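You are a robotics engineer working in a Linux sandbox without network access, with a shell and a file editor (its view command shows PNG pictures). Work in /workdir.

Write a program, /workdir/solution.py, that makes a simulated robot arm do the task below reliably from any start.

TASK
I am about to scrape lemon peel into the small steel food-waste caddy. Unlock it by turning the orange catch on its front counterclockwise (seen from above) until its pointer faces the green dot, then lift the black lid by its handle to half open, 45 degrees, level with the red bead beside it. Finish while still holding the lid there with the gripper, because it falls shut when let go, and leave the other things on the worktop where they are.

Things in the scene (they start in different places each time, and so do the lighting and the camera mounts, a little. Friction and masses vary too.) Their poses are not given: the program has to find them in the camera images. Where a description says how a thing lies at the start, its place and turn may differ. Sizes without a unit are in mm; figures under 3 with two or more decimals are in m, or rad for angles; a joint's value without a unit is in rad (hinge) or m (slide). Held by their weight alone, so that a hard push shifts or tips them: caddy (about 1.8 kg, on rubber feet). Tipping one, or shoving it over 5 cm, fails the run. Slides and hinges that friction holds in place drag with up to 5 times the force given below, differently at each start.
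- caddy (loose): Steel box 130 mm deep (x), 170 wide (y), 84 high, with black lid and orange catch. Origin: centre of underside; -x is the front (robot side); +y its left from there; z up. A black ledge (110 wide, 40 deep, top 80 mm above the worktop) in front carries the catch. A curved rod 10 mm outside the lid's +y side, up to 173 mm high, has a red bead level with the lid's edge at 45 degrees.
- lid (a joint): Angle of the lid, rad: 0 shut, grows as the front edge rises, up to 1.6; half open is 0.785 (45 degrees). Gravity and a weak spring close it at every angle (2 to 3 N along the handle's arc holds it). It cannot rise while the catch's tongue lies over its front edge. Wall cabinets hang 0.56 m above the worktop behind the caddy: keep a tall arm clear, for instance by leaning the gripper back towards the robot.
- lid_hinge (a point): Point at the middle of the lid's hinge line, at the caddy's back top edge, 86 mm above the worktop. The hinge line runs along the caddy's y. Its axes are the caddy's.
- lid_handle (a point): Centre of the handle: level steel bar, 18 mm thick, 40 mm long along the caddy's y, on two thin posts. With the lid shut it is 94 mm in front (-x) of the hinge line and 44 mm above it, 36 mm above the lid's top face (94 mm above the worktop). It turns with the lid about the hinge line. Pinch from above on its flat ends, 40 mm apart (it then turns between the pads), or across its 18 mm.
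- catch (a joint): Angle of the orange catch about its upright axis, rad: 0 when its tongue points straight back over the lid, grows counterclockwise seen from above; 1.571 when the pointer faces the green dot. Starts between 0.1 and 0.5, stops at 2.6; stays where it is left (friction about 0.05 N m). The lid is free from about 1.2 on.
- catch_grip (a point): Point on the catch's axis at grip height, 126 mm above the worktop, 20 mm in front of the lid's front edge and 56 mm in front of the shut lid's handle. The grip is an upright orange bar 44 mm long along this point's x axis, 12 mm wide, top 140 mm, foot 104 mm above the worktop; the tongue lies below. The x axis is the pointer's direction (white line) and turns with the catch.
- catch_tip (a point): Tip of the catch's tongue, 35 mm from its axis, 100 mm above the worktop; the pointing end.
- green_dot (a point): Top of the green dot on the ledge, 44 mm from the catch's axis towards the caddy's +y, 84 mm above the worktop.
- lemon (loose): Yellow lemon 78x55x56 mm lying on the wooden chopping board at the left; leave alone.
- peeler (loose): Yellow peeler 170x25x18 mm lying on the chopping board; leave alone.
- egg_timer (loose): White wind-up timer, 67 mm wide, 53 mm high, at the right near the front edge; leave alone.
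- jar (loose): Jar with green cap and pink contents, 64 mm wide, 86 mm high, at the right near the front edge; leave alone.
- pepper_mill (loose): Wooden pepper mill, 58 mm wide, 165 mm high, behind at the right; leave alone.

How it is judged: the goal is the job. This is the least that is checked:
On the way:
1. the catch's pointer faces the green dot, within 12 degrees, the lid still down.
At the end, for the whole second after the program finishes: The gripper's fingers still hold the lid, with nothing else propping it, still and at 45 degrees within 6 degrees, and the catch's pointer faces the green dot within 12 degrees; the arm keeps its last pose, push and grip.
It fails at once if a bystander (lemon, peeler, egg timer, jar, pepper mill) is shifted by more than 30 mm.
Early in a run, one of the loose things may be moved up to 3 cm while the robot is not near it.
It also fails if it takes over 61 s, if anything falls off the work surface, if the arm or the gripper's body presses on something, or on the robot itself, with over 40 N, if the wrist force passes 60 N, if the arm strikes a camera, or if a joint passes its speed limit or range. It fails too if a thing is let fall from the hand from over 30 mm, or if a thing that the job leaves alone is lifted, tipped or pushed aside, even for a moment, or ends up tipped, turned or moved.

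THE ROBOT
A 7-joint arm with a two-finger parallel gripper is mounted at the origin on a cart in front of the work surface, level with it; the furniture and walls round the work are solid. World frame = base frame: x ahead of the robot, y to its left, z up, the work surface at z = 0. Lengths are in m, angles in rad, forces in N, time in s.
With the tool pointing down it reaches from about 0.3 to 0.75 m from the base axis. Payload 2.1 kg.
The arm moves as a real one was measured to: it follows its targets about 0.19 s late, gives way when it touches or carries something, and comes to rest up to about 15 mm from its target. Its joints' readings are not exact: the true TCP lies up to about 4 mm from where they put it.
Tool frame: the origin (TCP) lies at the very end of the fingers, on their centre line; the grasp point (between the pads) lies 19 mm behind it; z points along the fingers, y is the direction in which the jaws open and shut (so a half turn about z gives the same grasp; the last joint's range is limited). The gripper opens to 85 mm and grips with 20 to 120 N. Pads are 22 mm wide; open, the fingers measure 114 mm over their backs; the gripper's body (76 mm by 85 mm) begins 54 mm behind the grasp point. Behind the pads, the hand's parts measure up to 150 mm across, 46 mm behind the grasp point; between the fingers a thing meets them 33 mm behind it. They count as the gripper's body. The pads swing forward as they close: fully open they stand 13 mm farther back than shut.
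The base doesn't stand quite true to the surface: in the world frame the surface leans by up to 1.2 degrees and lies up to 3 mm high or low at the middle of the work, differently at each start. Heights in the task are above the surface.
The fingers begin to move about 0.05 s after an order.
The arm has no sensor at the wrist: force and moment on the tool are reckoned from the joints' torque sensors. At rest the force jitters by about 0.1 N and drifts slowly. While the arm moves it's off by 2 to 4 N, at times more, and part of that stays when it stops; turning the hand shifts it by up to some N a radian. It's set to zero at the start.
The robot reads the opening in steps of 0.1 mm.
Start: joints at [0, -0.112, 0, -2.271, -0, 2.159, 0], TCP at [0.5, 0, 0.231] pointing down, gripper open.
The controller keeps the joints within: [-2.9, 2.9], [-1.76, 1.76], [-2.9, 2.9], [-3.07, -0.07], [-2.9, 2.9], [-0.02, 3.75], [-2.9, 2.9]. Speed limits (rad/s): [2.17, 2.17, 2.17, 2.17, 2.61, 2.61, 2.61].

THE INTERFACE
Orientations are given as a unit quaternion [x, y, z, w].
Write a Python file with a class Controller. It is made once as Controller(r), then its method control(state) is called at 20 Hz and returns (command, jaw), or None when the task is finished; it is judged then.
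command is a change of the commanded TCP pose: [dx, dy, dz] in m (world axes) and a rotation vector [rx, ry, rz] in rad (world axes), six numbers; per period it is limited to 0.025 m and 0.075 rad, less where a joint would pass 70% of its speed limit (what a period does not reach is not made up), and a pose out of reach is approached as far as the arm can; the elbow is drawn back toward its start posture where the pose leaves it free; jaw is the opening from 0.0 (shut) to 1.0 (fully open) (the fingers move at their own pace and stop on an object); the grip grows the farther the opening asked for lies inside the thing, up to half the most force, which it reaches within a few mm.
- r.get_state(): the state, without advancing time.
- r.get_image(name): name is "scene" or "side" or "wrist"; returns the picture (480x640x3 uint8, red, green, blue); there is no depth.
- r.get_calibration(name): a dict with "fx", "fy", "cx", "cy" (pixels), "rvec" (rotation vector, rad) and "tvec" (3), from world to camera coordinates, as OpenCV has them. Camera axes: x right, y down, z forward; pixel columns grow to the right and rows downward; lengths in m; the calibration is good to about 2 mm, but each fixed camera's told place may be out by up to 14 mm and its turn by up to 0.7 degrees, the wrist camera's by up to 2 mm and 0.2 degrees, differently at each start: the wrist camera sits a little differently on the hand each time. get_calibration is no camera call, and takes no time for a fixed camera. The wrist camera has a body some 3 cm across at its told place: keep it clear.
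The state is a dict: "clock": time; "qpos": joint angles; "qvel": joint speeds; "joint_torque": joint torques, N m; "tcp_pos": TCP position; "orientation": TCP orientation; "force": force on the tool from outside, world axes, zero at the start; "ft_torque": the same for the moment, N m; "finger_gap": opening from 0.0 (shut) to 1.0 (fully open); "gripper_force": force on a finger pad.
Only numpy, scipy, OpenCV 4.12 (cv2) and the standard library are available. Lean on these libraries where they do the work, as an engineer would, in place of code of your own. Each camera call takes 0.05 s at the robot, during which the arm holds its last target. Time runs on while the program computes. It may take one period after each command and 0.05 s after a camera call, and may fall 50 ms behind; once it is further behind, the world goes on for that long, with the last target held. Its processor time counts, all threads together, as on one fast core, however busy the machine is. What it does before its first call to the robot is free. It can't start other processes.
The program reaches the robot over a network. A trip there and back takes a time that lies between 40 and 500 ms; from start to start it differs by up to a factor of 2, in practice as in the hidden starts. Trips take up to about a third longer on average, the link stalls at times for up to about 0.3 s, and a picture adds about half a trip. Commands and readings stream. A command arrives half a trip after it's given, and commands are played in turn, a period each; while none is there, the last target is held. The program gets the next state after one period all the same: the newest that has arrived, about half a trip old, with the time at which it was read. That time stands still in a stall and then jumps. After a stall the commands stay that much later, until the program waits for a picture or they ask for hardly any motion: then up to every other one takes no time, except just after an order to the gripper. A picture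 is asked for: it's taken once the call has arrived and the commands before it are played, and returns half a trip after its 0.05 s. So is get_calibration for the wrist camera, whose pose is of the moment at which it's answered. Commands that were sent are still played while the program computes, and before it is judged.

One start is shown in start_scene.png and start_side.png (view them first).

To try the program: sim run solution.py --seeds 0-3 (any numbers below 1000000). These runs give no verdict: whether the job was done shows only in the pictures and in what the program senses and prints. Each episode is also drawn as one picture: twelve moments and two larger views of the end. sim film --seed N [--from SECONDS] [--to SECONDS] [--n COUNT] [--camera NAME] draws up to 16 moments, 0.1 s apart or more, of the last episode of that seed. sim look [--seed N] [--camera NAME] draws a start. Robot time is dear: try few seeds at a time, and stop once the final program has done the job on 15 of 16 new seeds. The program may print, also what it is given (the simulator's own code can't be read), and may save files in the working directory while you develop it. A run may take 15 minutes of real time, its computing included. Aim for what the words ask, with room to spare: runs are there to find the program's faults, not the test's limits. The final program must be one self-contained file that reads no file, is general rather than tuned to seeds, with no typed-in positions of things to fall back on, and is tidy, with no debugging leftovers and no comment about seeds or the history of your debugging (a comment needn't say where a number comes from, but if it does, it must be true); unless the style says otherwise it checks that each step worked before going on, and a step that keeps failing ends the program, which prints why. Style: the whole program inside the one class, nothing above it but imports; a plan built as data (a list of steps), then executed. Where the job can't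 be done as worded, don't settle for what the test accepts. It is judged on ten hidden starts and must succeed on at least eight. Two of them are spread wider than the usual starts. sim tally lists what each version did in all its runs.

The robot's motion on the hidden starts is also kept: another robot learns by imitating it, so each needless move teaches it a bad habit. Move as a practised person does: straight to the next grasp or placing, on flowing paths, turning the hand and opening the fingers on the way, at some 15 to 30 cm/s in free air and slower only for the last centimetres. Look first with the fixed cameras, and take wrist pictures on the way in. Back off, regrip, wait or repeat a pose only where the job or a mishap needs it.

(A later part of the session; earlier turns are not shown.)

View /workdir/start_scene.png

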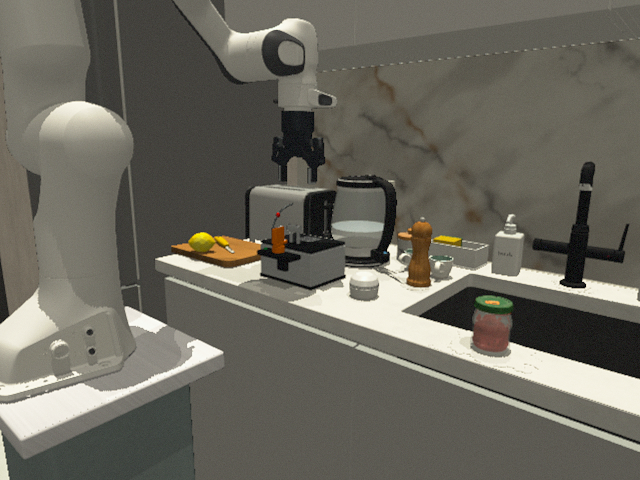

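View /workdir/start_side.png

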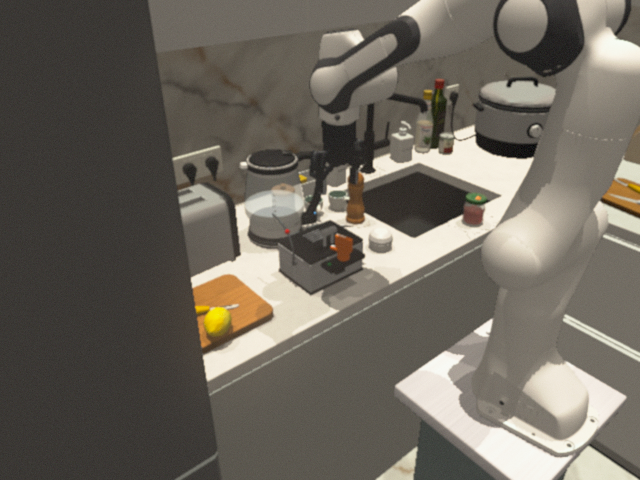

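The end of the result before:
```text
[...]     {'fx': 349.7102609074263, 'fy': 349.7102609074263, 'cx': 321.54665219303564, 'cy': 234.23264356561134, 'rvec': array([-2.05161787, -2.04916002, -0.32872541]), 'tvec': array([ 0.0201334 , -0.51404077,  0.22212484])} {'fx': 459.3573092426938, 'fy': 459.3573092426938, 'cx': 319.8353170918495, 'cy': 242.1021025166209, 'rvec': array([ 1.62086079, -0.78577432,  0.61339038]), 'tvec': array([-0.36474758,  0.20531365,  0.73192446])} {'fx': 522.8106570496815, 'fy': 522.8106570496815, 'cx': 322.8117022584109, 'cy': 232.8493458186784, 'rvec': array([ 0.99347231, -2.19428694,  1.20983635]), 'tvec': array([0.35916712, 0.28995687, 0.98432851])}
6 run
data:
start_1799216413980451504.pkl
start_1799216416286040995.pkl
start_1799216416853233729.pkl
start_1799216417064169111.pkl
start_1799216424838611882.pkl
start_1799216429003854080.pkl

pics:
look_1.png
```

```bash
cd /workdir; cat > dev/mont.py <<'E'
import pickle,glob,cv2,numpy as np
from scipy.spatial.transform import Rotation as R
fs=sorted(glob.glob('data/start_*.pkl')); D=[pickle.load(open(f,'rb')) for f in fs]
for n in ('wrist','scene','side'):
    ims=[d[n][:,:,::-1] for d in D]
    cv2.imwrite(f'pics/m_{n}.png',np.vstack([np.hstack(ims[i:i+3]) for i in (0,3)]))
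d=D[0]
for n in ('wrist','scene','side'):
    c=d[n+'_cal'];Rc=R.from_rotvec(c['rvec']).as_matrix();p=-Rc.T@c['tvec'];print(n,p,Rc)
c=d['wrist_cal'];Rc=R.from_rotvec(c['rvec']).as_matrix();p=-Rc.T@c['tvec']
Rt=R.from_quat(d['state']['orientation']).as_matrix()
print(Rt.T@(p-d['state']['tcp_pos']),Rt.T@Rc.T)
E
python3 dev/mont.py
```

View /workdir/pics/m_wrist.png

View /workdir/pics/m_scene.png

View /workdir/pics/m_side.png

```text
wrist [ 0.41908095 -0.02090576  0.37137117] [[ 1.05503806e-03  9.99999040e-01  8.98276414e-04]
 [ 9.50102454e-01 -1.28259967e-03  3.11935381e-01]
 [ 3.11936234e-01  5.24350927e-04 -9.50102895e-01]]
scene [-0.29773138 -0.75174398  0.33923816] [[ 0.63741066 -0.76910827 -0.04669182]
 [-0.18678239 -0.09544035 -0.9777543 ]
 [ 0.74754264  0.63195222 -0.20449057]]
side [-0.33932046  0.70979562  0.75636443] [[-0.64918804 -0.76031685 -0.02175272]
 [-0.36842941  0.33934163 -0.86550969]
 [ 0.66544321 -0.5538642  -0.50041961]]
[-0.08111716  0.02090696 -0.14151739] [[ 1.04976445e-03  9.48984210e-01  3.15321848e-01]
 [-9.99999042e-01  1.28085934e-03 -5.25659254e-04]
 [-9.02725266e-04 -3.15320994e-01  9.48984645e-01]]
```

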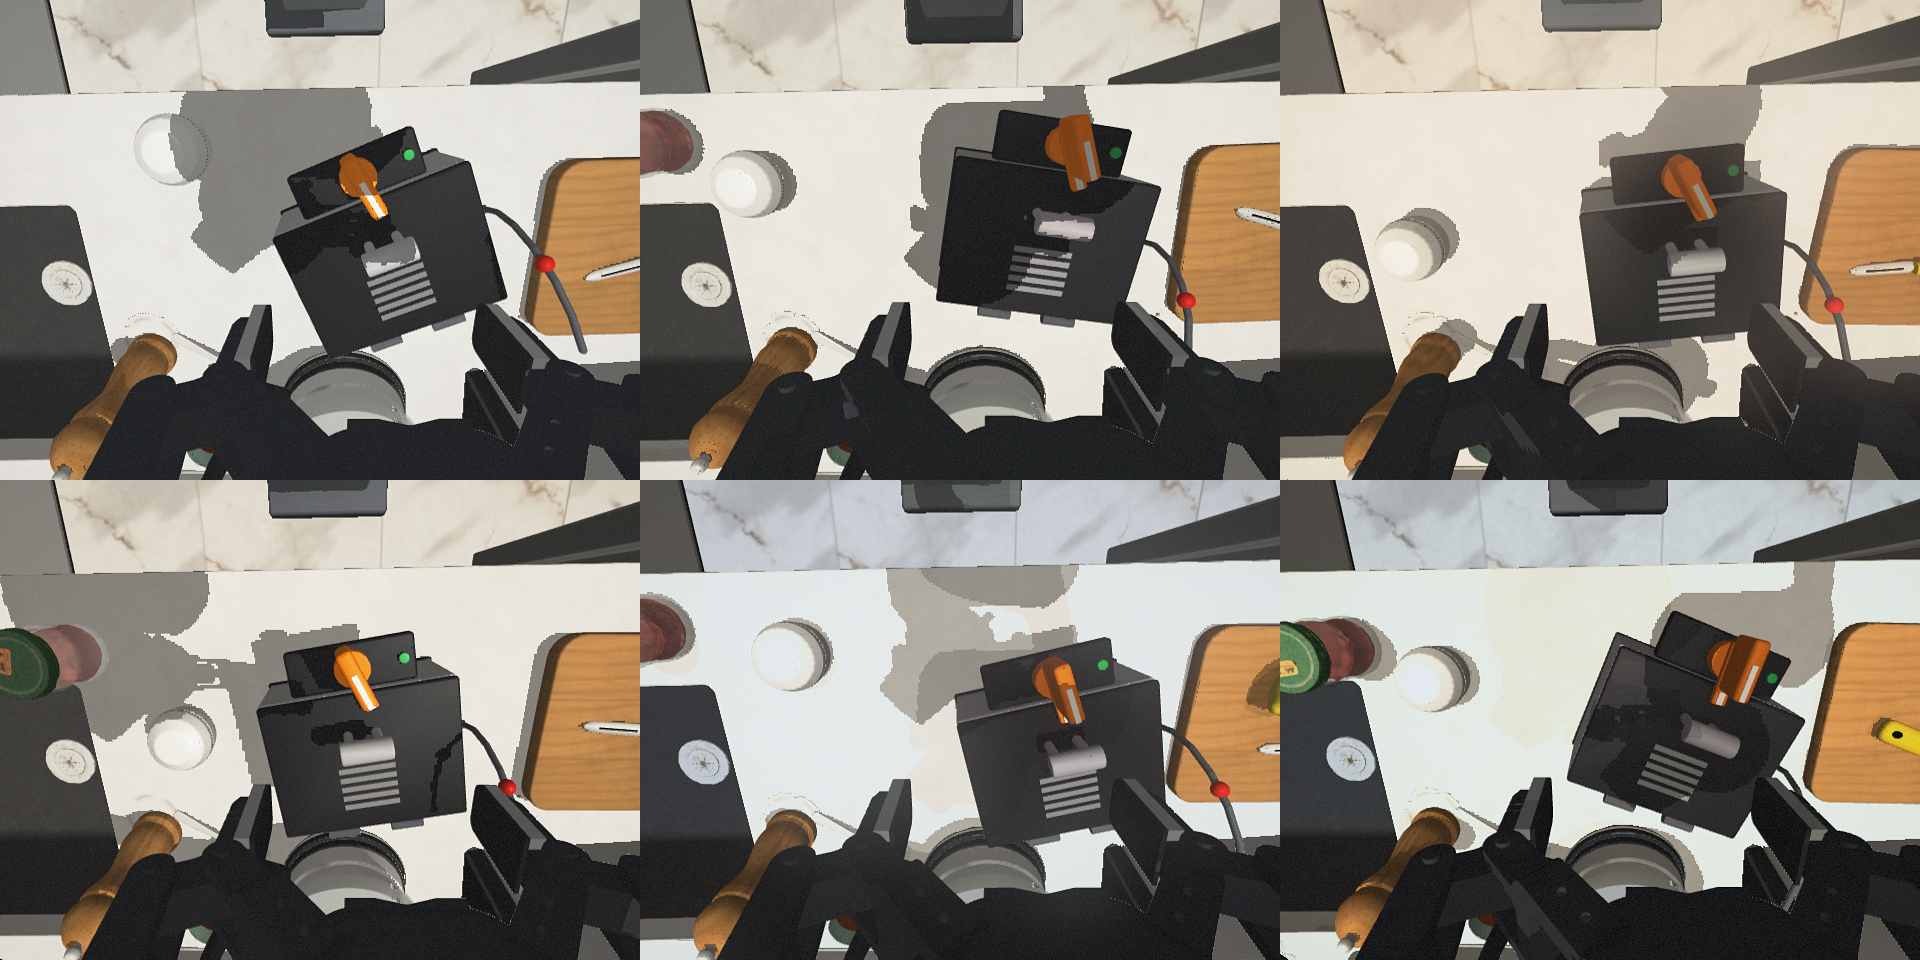

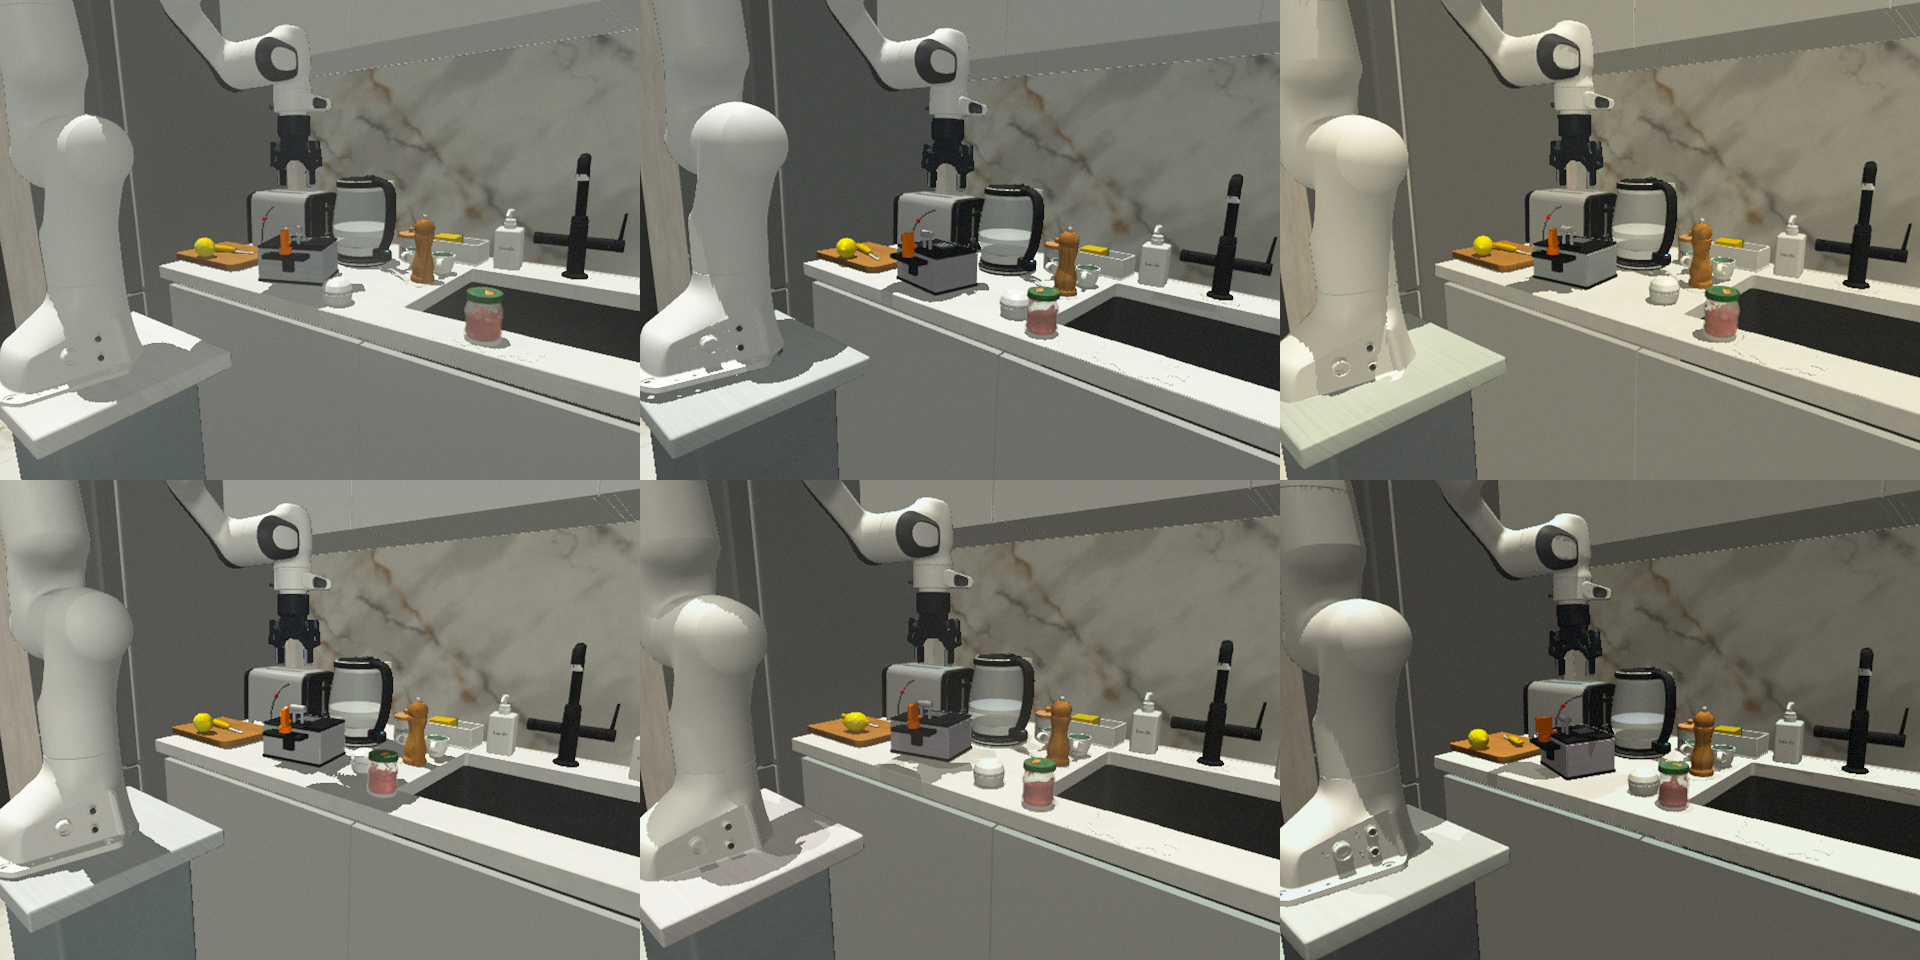

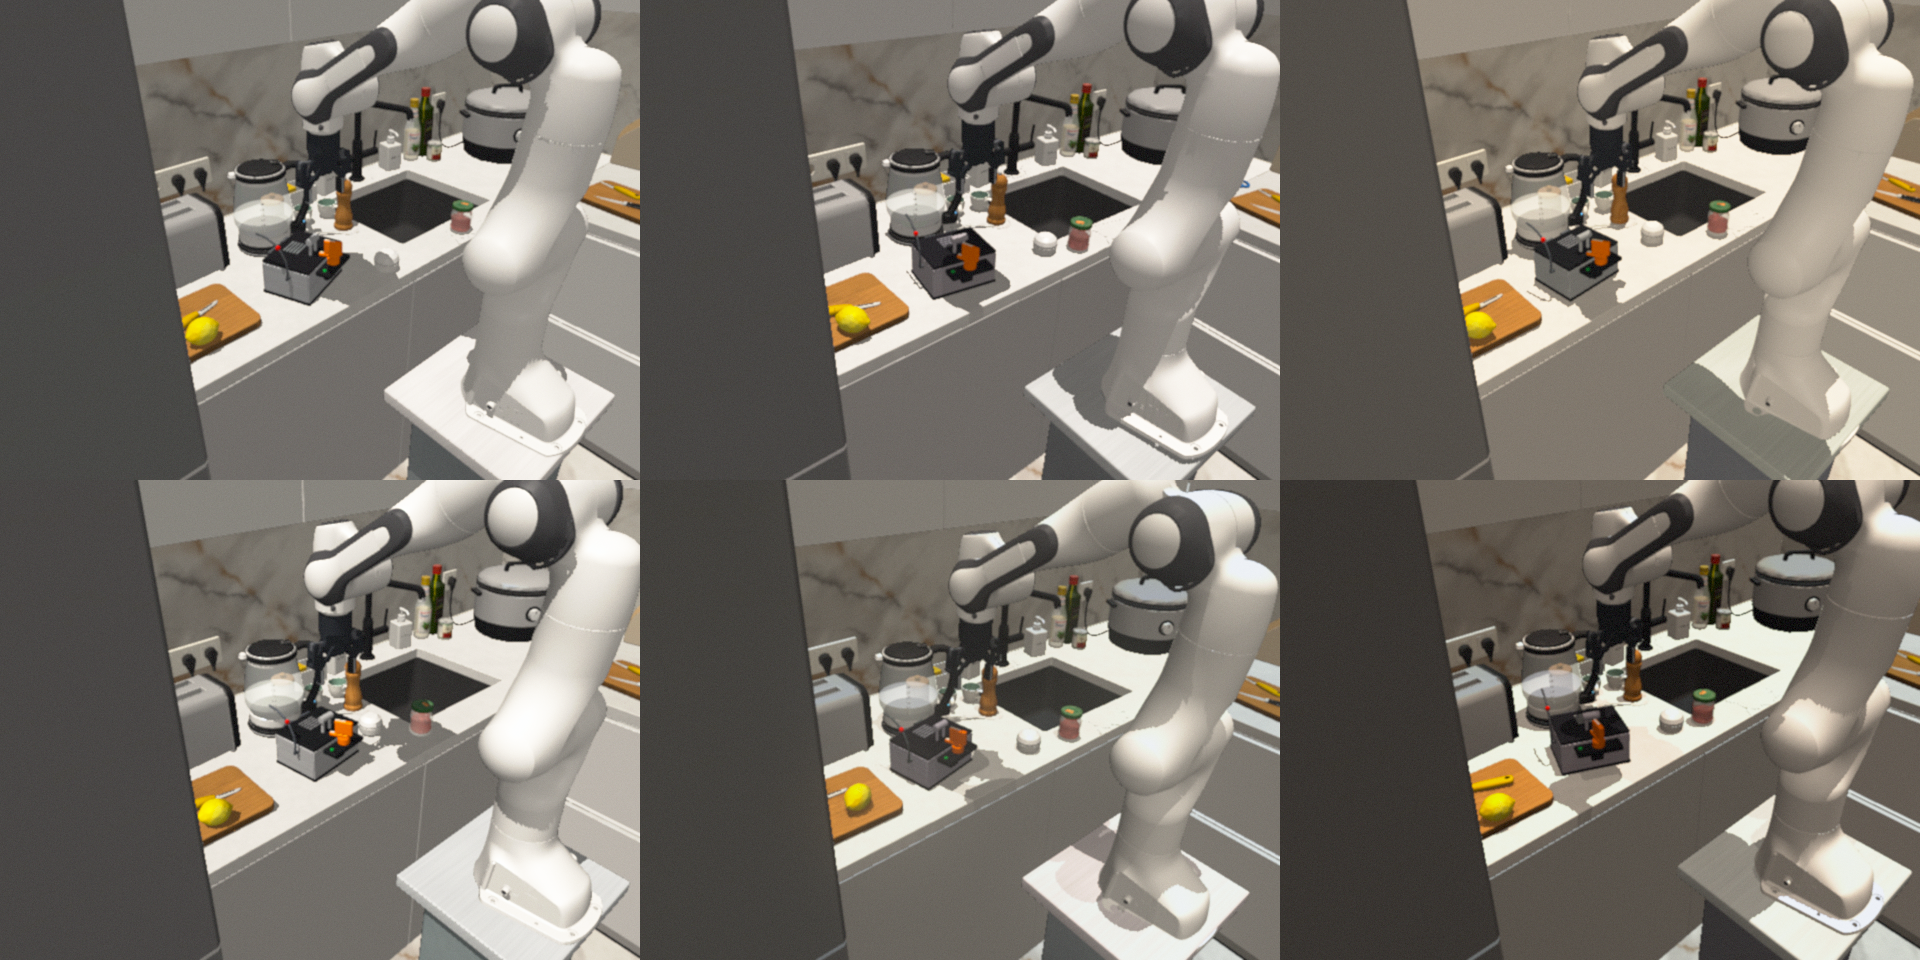

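```bash
cd /workdir; cat > dev/zoom.py <<'E'
import pickle,glob,cv2,numpy as np
fs=sorted(glob.glob('data/start_*.pkl')); D=[pickle.load(open(f,'rb')) for f in fs]
C=[(375,200),(430,180),(410,200),(365,205),(425,205),(450,200)]
ims=[cv2.resize(d['wrist'][y-80:y+80,x-80:x+80,::-1],None,fx=4,fy=4,interpolation=cv2.INTER_CUBIC) for d,(x,y) in zip(D,C)]
cv2.imwrite('pics/z.png',np.vstack([np.hstack(ims[i:i+3]) for i in (0,3)]))
ims=[cv2.resize(d['scene'][195:300,240:360,::-1],None,fx=5,fy=5,interpolation=cv2.INTER_CUBIC) for d in D]
cv2.imwrite('pics/z2.png',np.vstack([np.hstack(ims[i:i+3]) for i in (0,3)]))
E
python3 dev/zoom.py
```

View /workdir/pics/z.png

View /workdir/pics/z2.png

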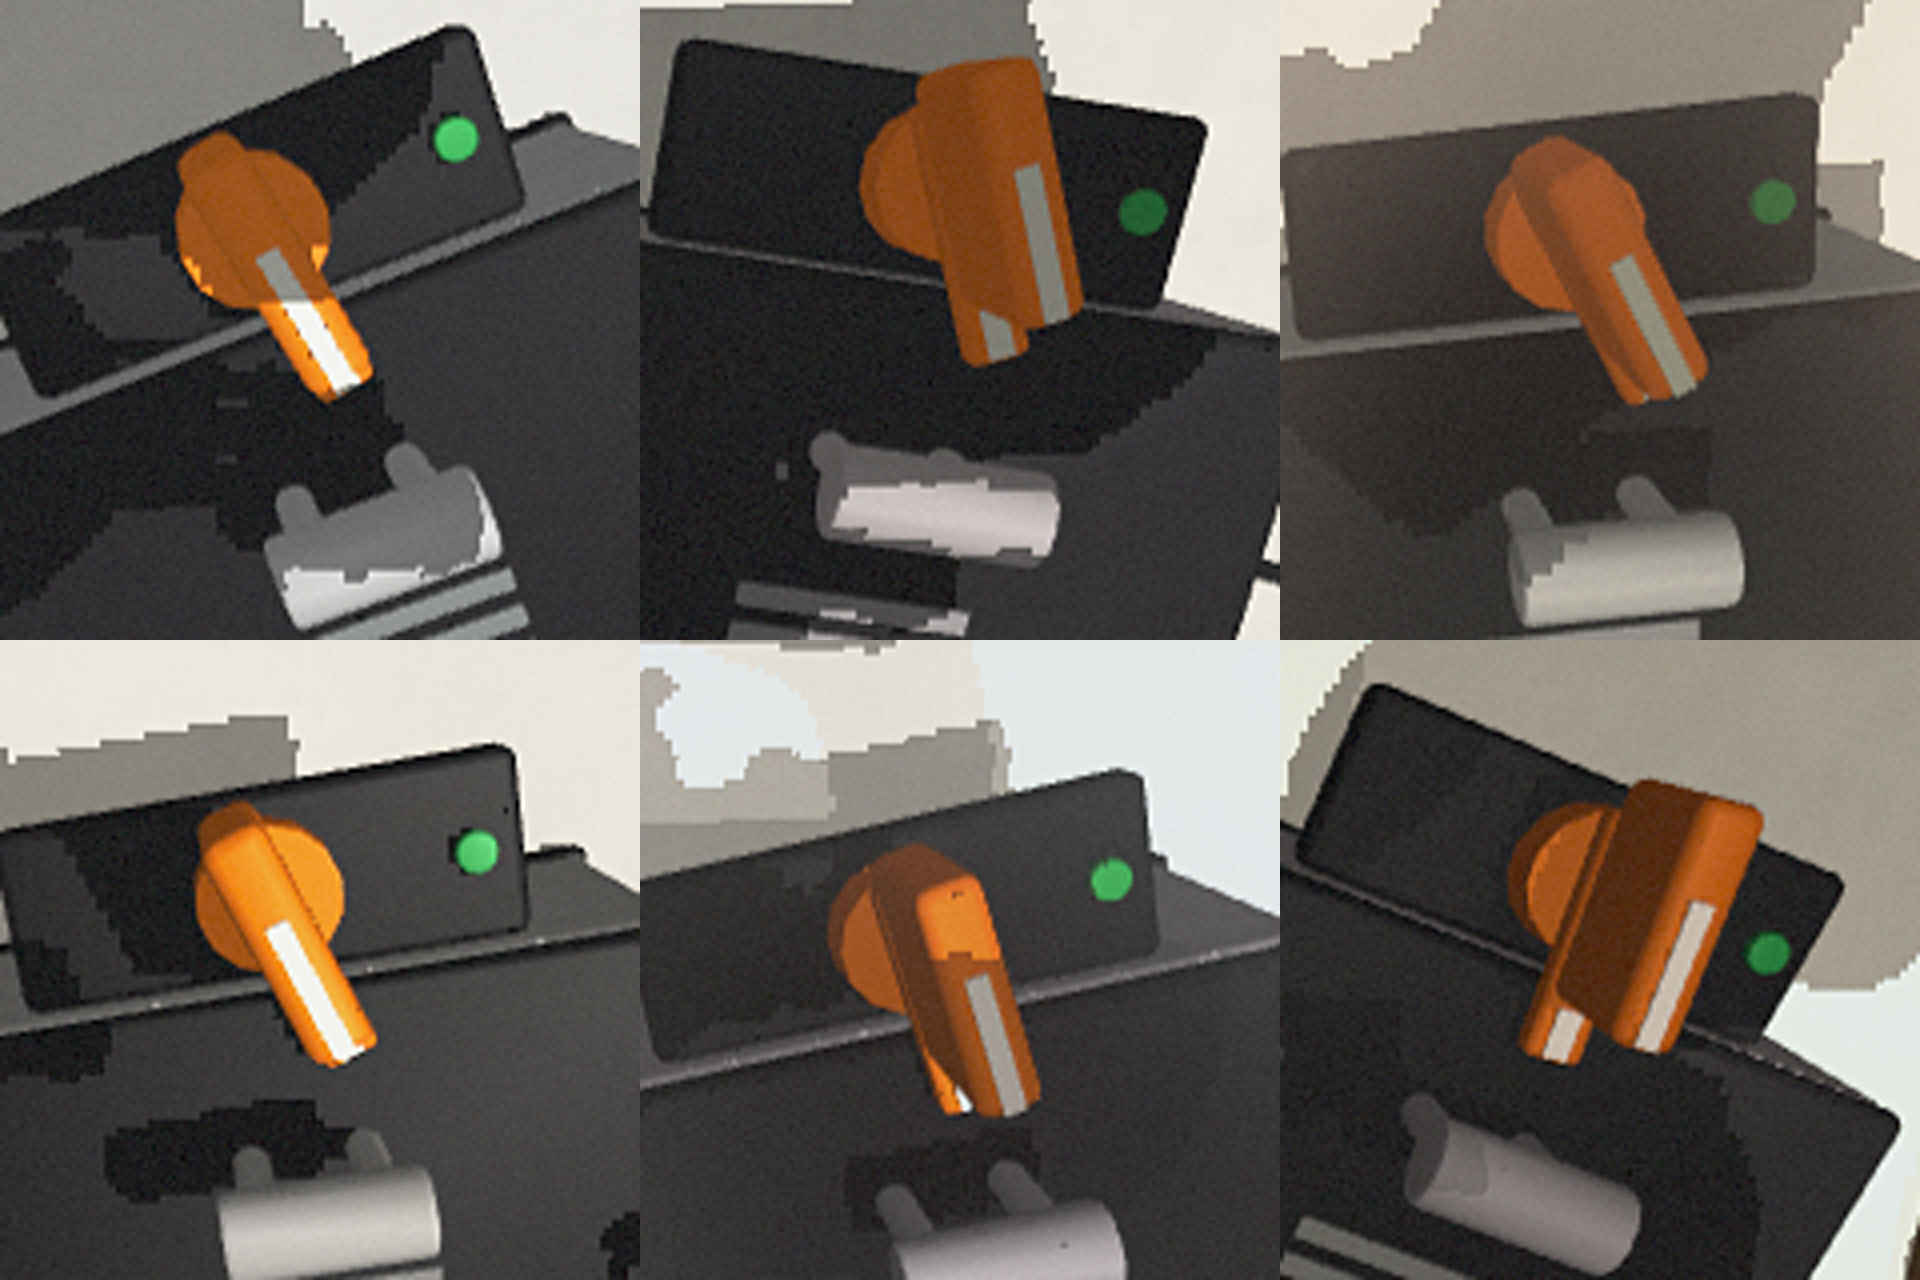

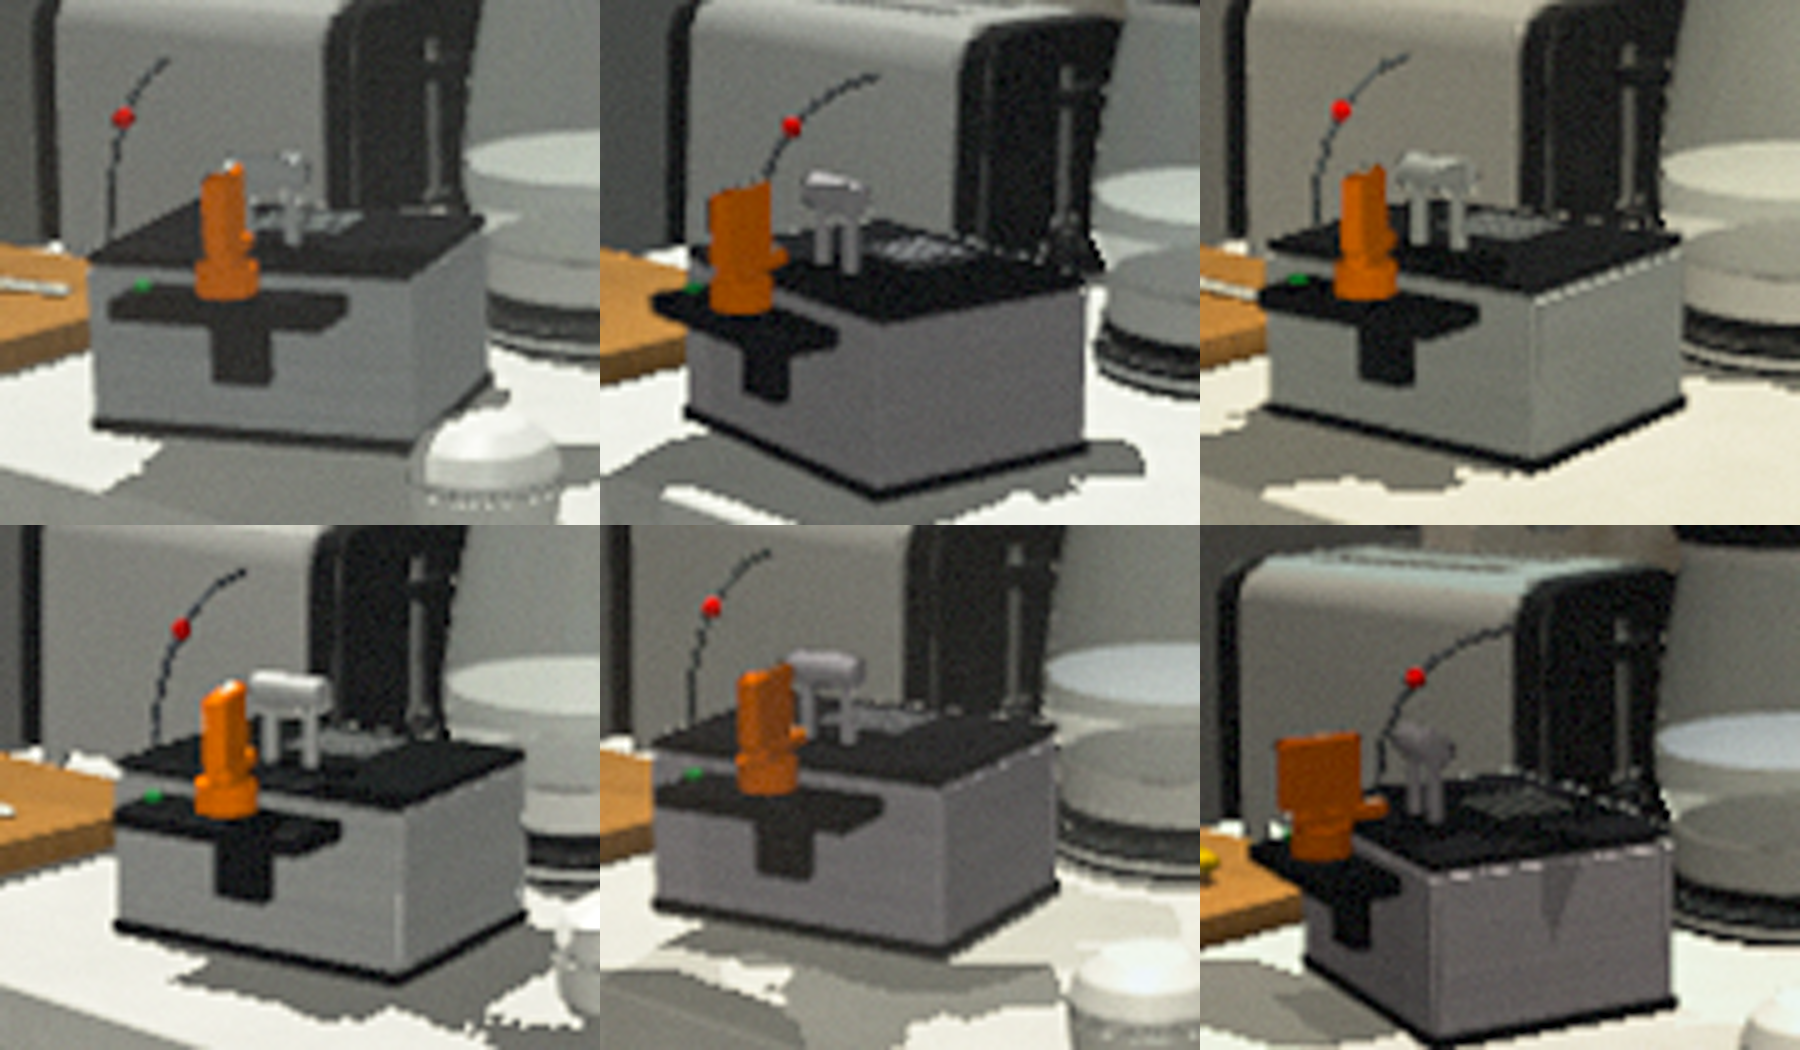

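```bash
cd /workdir; cat > dev/vis.py <<'E'
import itertools, cv2, numpy as np
from scipy.ndimage import map_coordinates
from scipy.optimize import least_squares
from scipy.spatial.transform import Rotation as Rot
class V:
    AXIS=np.array([-0.085,0,0]); DOT=np.array([0,0.044,0.084])
    dims=dict(ledge_b=0.072,lid_b=0.086,hub_r=0.015,hub_t=0.096,tong_w=0.006,tong_back=-0.022,lid_w=0.085,lid_f=0.020,ledge_f=-0.020,ledge_w=0.055,grip_l=0.022,grip_w=0.006,tip=0.035)
    @staticmethod
    def box(x,y,z): return np.array(list(itertools.product(x,y,z)),float)
    def parts(s,d=None):
        d=d or s.dims
        a=np.linspace(0,2*np.pi,16,endpoint=False)
        hub=np.array([[d['hub_r']*np.cos(t),d['hub_r']*np.sin(t),z] for t in a for z in (0.080,d['hub_t'])])
        return [('dark',s.box((d['ledge_f'],0.020),(-d['ledge_w'],d['ledge_w']),(d['ledge_b'],0.080))),
                ('dark',s.box((d['lid_f'],0.150),(-d['lid_w'],d['lid_w']),(d['lid_b'],0.094))),
                ('orange',hub),
                ('orange',s.box((d['tong_back'],d['tip']),(-d['tong_w'],d['tong_w']),(0.096,0.104))),
                ('orange',s.box((-d['grip_l'],d['grip_l']),(-d['grip_w'],d['grip_w']),(0.104,0.140)))]
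    @staticmethod
    def camera(c):
        R=Rot.from_rotvec(c['rvec']).as_matrix()
        return dict(f=np.array([c['fx'],c['fy']]),c=np.array([c['cx'],c['cy']]),R=R,p=-R.T@c['tvec'])
    @staticmethod
    def project(cam,P):
        q=(P-cam['p'])@cam['R'].T
        return q[...,:2]/q[...,2:]*cam['f']+cam['c']
    @staticmethod
    def ray(cam,uv): 
        d=cam['R'].T@np.append((uv-cam['c'])/cam['f'],1); return d/np.linalg.norm(d)
    def at_height(s,cam,uv,z):
        d=s.ray(cam,uv); return cam['p']+d*(z-cam['p'][2])/d[2]
    @staticmethod
    def place(x,P,turn=False):
        # x: x y z roll pitch yaw catch
        c,sn=np.cos(x[6]*np.asarray(turn)),np.sin(x[6]*np.asarray(turn))
        Q=np.stack([c*P[...,0]-sn*P[...,1],sn*P[...,0]+c*P[...,1],P[...,2]],-1)
        return Q@Rot.from_euler('ZYX',x[5:2:-1]).as_matrix().T+x[:3]
    @staticmethod
    def masks(img):
        h,sa,v=cv2.split(cv2.cvtColor(img,cv2.COLOR_RGB2HSV))
        return dict(orange=(h>=6)&(h<=19)&(sa>150)&(v>60),green=(h>=50)&(h<=85)&(sa>70)&(v>50),red=((h<=4)|(h>=175))&(sa>150)&(v>70))
    @staticmethod
    def blobs(m,lo,hi):
        n,lab,st,c=cv2.connectedComponentsWithStats(m.astype(np.uint8))
        return [(c[i],st[i,4],i) for i in range(1,n) if lo<=st[i,4]<=hi],lab
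    def guess(s,img,cam):
        m=s.masks(img)
        G,_=s.blobs(m['green'],30,900)
        O,lab=s.blobs(cv2.morphologyEx(m['orange'].astype(np.uint8),cv2.MORPH_CLOSE,np.ones((7,7),np.uint8)),600,25000)
        best=None
        for (g,ga,_),(o,oa,i) in itertools.product(G,O):
            dot=s.at_height(cam,g,0.084); ax=s.at_height(cam,o,0.112)
            e=abs(np.linalg.norm((dot-ax)[:2])-0.044)
            if e<0.02 and (best is None or e<best[0]): best=(e,g,dot,ax,i)
        if best is None: return None
        e,g,dot,ax,i=best
        dist=cv2.distanceTransform((lab!=i).astype(np.uint8),cv2.DIST_L2,3)
        y0=np.arctan2(*(dot-ax)[1::-1])-np.pi/2
        P=np.vstack([p for k,p in s.parts() if k=='orange'])
        yaw,cat=[a.ravel()[:,None] for a in np.meshgrid(y0+np.arange(-.36,.37,.03),np.arange(0,2.6,.08))]
        org=dot[0]+0.044*np.sin(yaw),dot[1]-0.044*np.cos(yaw)
        c,sn=np.cos(yaw+cat),np.sin(yaw+cat)
        W=np.stack([org[0]+c*P[:,0]-sn*P[:,1],org[1]+sn*P[:,0]+c*P[:,1],P[:,2]+0*c],-1)
        uv=s.project(cam,W)
        k=np.argmin((map_coordinates(dist,[uv[...,1],uv[...,0]],order=0,mode='nearest')**2).sum(1))
        return np.array([org[0][k,0],org[1][k,0],0,0,0,yaw[k,0],cat[k,0]]),g
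    def outline(s,x,cam,hide=()):
        parts=s.parts(); hulls=[];out=[]
        for k,P in parts:
            uv=s.project(cam,s.place(x,P,k=='orange')).astype(np.float32)
            idx=cv2.convexHull(uv,returnPoints=False).ravel(); hulls.append((idx,uv[idx]))
        for j,((k,P),(idx,uv)) in enumerate(zip(parts,hulls)):
            for a,b,ia,ib in zip(uv,np.roll(uv,-1,0),idx,np.roll(idx,-1)):
                L=np.linalg.norm(b-a); n=np.array([b[1]-a[1],a[0]-b[0]])/max(L,1e-6)
                if j==2: ts=[.5]
                else:
                    mg=7 if k=='dark' else 4
                    ts=np.arange(mg,L-mg,5 if k=='dark' else 3)/L
                for t in ts:
                    out.append((j,ia,ib,t,*n))
        o=np.array(out); J=o[:,0].astype(int)
        P=s.pts(o); uv=s.project(cam,s.place(x,P,J>=2))
        keep=(uv[:,0]>15)&(uv[:,0]<625)&(uv[:,1]>15)&(uv[:,1]<465)
        for j,h in enumerate([h for _,h in hulls]+list(hide)):
            for i in np.flatnonzero(keep&(J!=j)&((J<2)|(j>=2))):
                if cv2.pointPolygonTest(h,uv[i].tolist(),True)>-(3 if J[i]<2 else 1.5): keep[i]=False
        return o[keep],uv[keep]
    def pts(s,o,d=None):
        parts=s.parts(d)
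        return np.array([parts[int(j)][1][int(a)]*(1-t)+parts[int(j)][1][int(b)]*t for j,a,b,t in o[:,:4]])
    def edges(s,chan,o,uv,reach):
        n=o[:,4:6]; org=o[:,0]>=2
        st=np.arange(-reach-2,reach+2.1,.5)
        Q=uv[:,None]+st[None,:,None]*n[:,None]
        pr=np.where(org[:,None],*[map_coordinates(c,[Q[...,1],Q[...,0]],order=1,mode='nearest') for c in chan])
        g=pr[:,4:]-pr[:,:-4]
        sc=g/(pr[:,:-4]+20)
        sc=np.where(org[:,None],g/(130-pr[:,4:]),sc)
        k=np.argmax(sc[:,2:-2],1)+2; r=np.arange(len(k))
        w=np.stack([np.maximum(g[r,k+d],0) for d in range(-2,3)],1)
        off=st[k+2]+.5*(w@np.arange(-2,3))/(w.sum(1)+1e-6)
        ok=(g[r,k]>18)&(sc[r,k]>.35)
        return uv+off[:,None]*n,ok
    def fit(s,img,cam,hide=(),prior=None):
        r=s.guess(img,cam)
        if r is None: return None
        x,g=r; x0=x.copy()
        f=img.astype(np.float32)
        chan=(100-np.clip(f[...,0]-f[...,2],0,100), cv2.cvtColor(f,cv2.COLOR_RGB2GRAY))
        for reach in (12,6,3):
            o,uv=s.outline(x,cam,hide); tg,ok=s.edges(chan,o,uv,reach)
            P=s.pts(o)[ok]; T=o[ok,0]>=2; n=o[ok,4:6]; t=tg[ok]
            def res(x):
                return np.r_[((s.project(cam,s.place(x,P,T))-t)*n).sum(1),2*(s.project(cam,s.place(x,s.DOT))-g),x[2]/.006,x[3:5]/.006]
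            sol=least_squares(res,x,loss='cauchy',f_scale=reach/4,x_scale=[.001]*3+[.01]*4,max_nfev=15); x=sol.x
        e=sol.fun[:len(P)]
        return dict(x=x,x0=x0,o=o[ok],t=t,g=g,e=e,n=len(o),uv=uv)
    def draw(s,img,cam,r,k=3):
        im=cv2.resize(img[:,:,::-1],None,fx=k,fy=k,interpolation=cv2.INTER_CUBIC)
        for kk,P in s.parts():
            uv=(s.project(cam,s.place(r['x'],P,kk=='orange'))+.5)*k-.5
            cv2.polylines(im,[cv2.convexHull(np.round(uv).astype(np.int32))],True,(255,255,0),1)
        for t,e in zip(r['t'],r['e']): cv2.circle(im,tuple(np.round((t+.5)*k-.5).astype(int)),2,(0,255,0) if abs(e)<1 else (0,0,255),-1)
        return im
if __name__=='__main__':
    import pickle,glob,time
    np.set_printoptions(precision=4,suppress=True,linewidth=150)
    D=[pickle.load(open(f,'rb')) for f in sorted(glob.glob('data/start_*.pkl'))]
    v=V();ims=[]
    for d in D:
        cam=v.camera(d['wrist_cal']);t=time.process_time()
        r=v.fit(d['wrist'],cam,[np.array([[0,298],[640,298],[640,480],[0,480]],np.float32)])
        print(r['x0'],r['x'],r['n'],len(r['e']),(abs(r['e'])<1).sum(),np.median(abs(r['e'])),time.process_time()-t)
        ims.append(v.draw(d['wrist'],cam,r)[300:960,750:1650])
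    cv2.imwrite('pics/z.png',np.vstack([np.hstack(ims[i:i+2]) for i in (0,2,4)]))
E
OMP_NUM_THREADS=1 python3 dev/vis.py
```

View /workdir/pics/z.png

```text
[0.4643 0.0093 0.     0.     0.     0.4329 0.16  ] [ 0.4617  0.0074  0.0017 -0.0017  0.0149  0.3942  0.1623] 92 91 86 0.17216962446606365 0.11939338799999999
[ 0.4374  0.0594  0.      0.      0.     -0.1613  0.48  ] [ 0.4393  0.06   -0.0031 -0.005  -0.0095 -0.1488  0.4743] 138 134 105 0.366380802903722 0.08193233000000011
[0.4652 0.0429 0.     0.     0.     0.1521 0.48  ] [ 0.4616  0.0417 -0.0003 -0.0071  0.0233  0.1085  0.4398] 114 110 94 0.16070420234440375 0.0874560310000001
[0.4721 0.0035 0.     0.     0.     0.1743 0.32  ] [ 0.4713  0.0035 -0.0016 -0.0004  0.0162  0.1746  0.3393] 98 97 89 0.19579758733699001 0.09904309400000022
[0.4826 0.0533 0.     0.     0.     0.2869 0.24  ] [ 0.4788  0.0513 -0.     -0.0073  0.0237  0.2296  0.1579] 111 108 88 0.2245156519613309 0.064659244
[ 0.4665  0.0801  0.      0.      0.     -0.3503  0.08  ] [ 0.4658  0.0819 -0.0032  0.0064  0.0039 -0.3775  0.1396] 129 127 111 0.20845688424027528 0.1081783409999999
```

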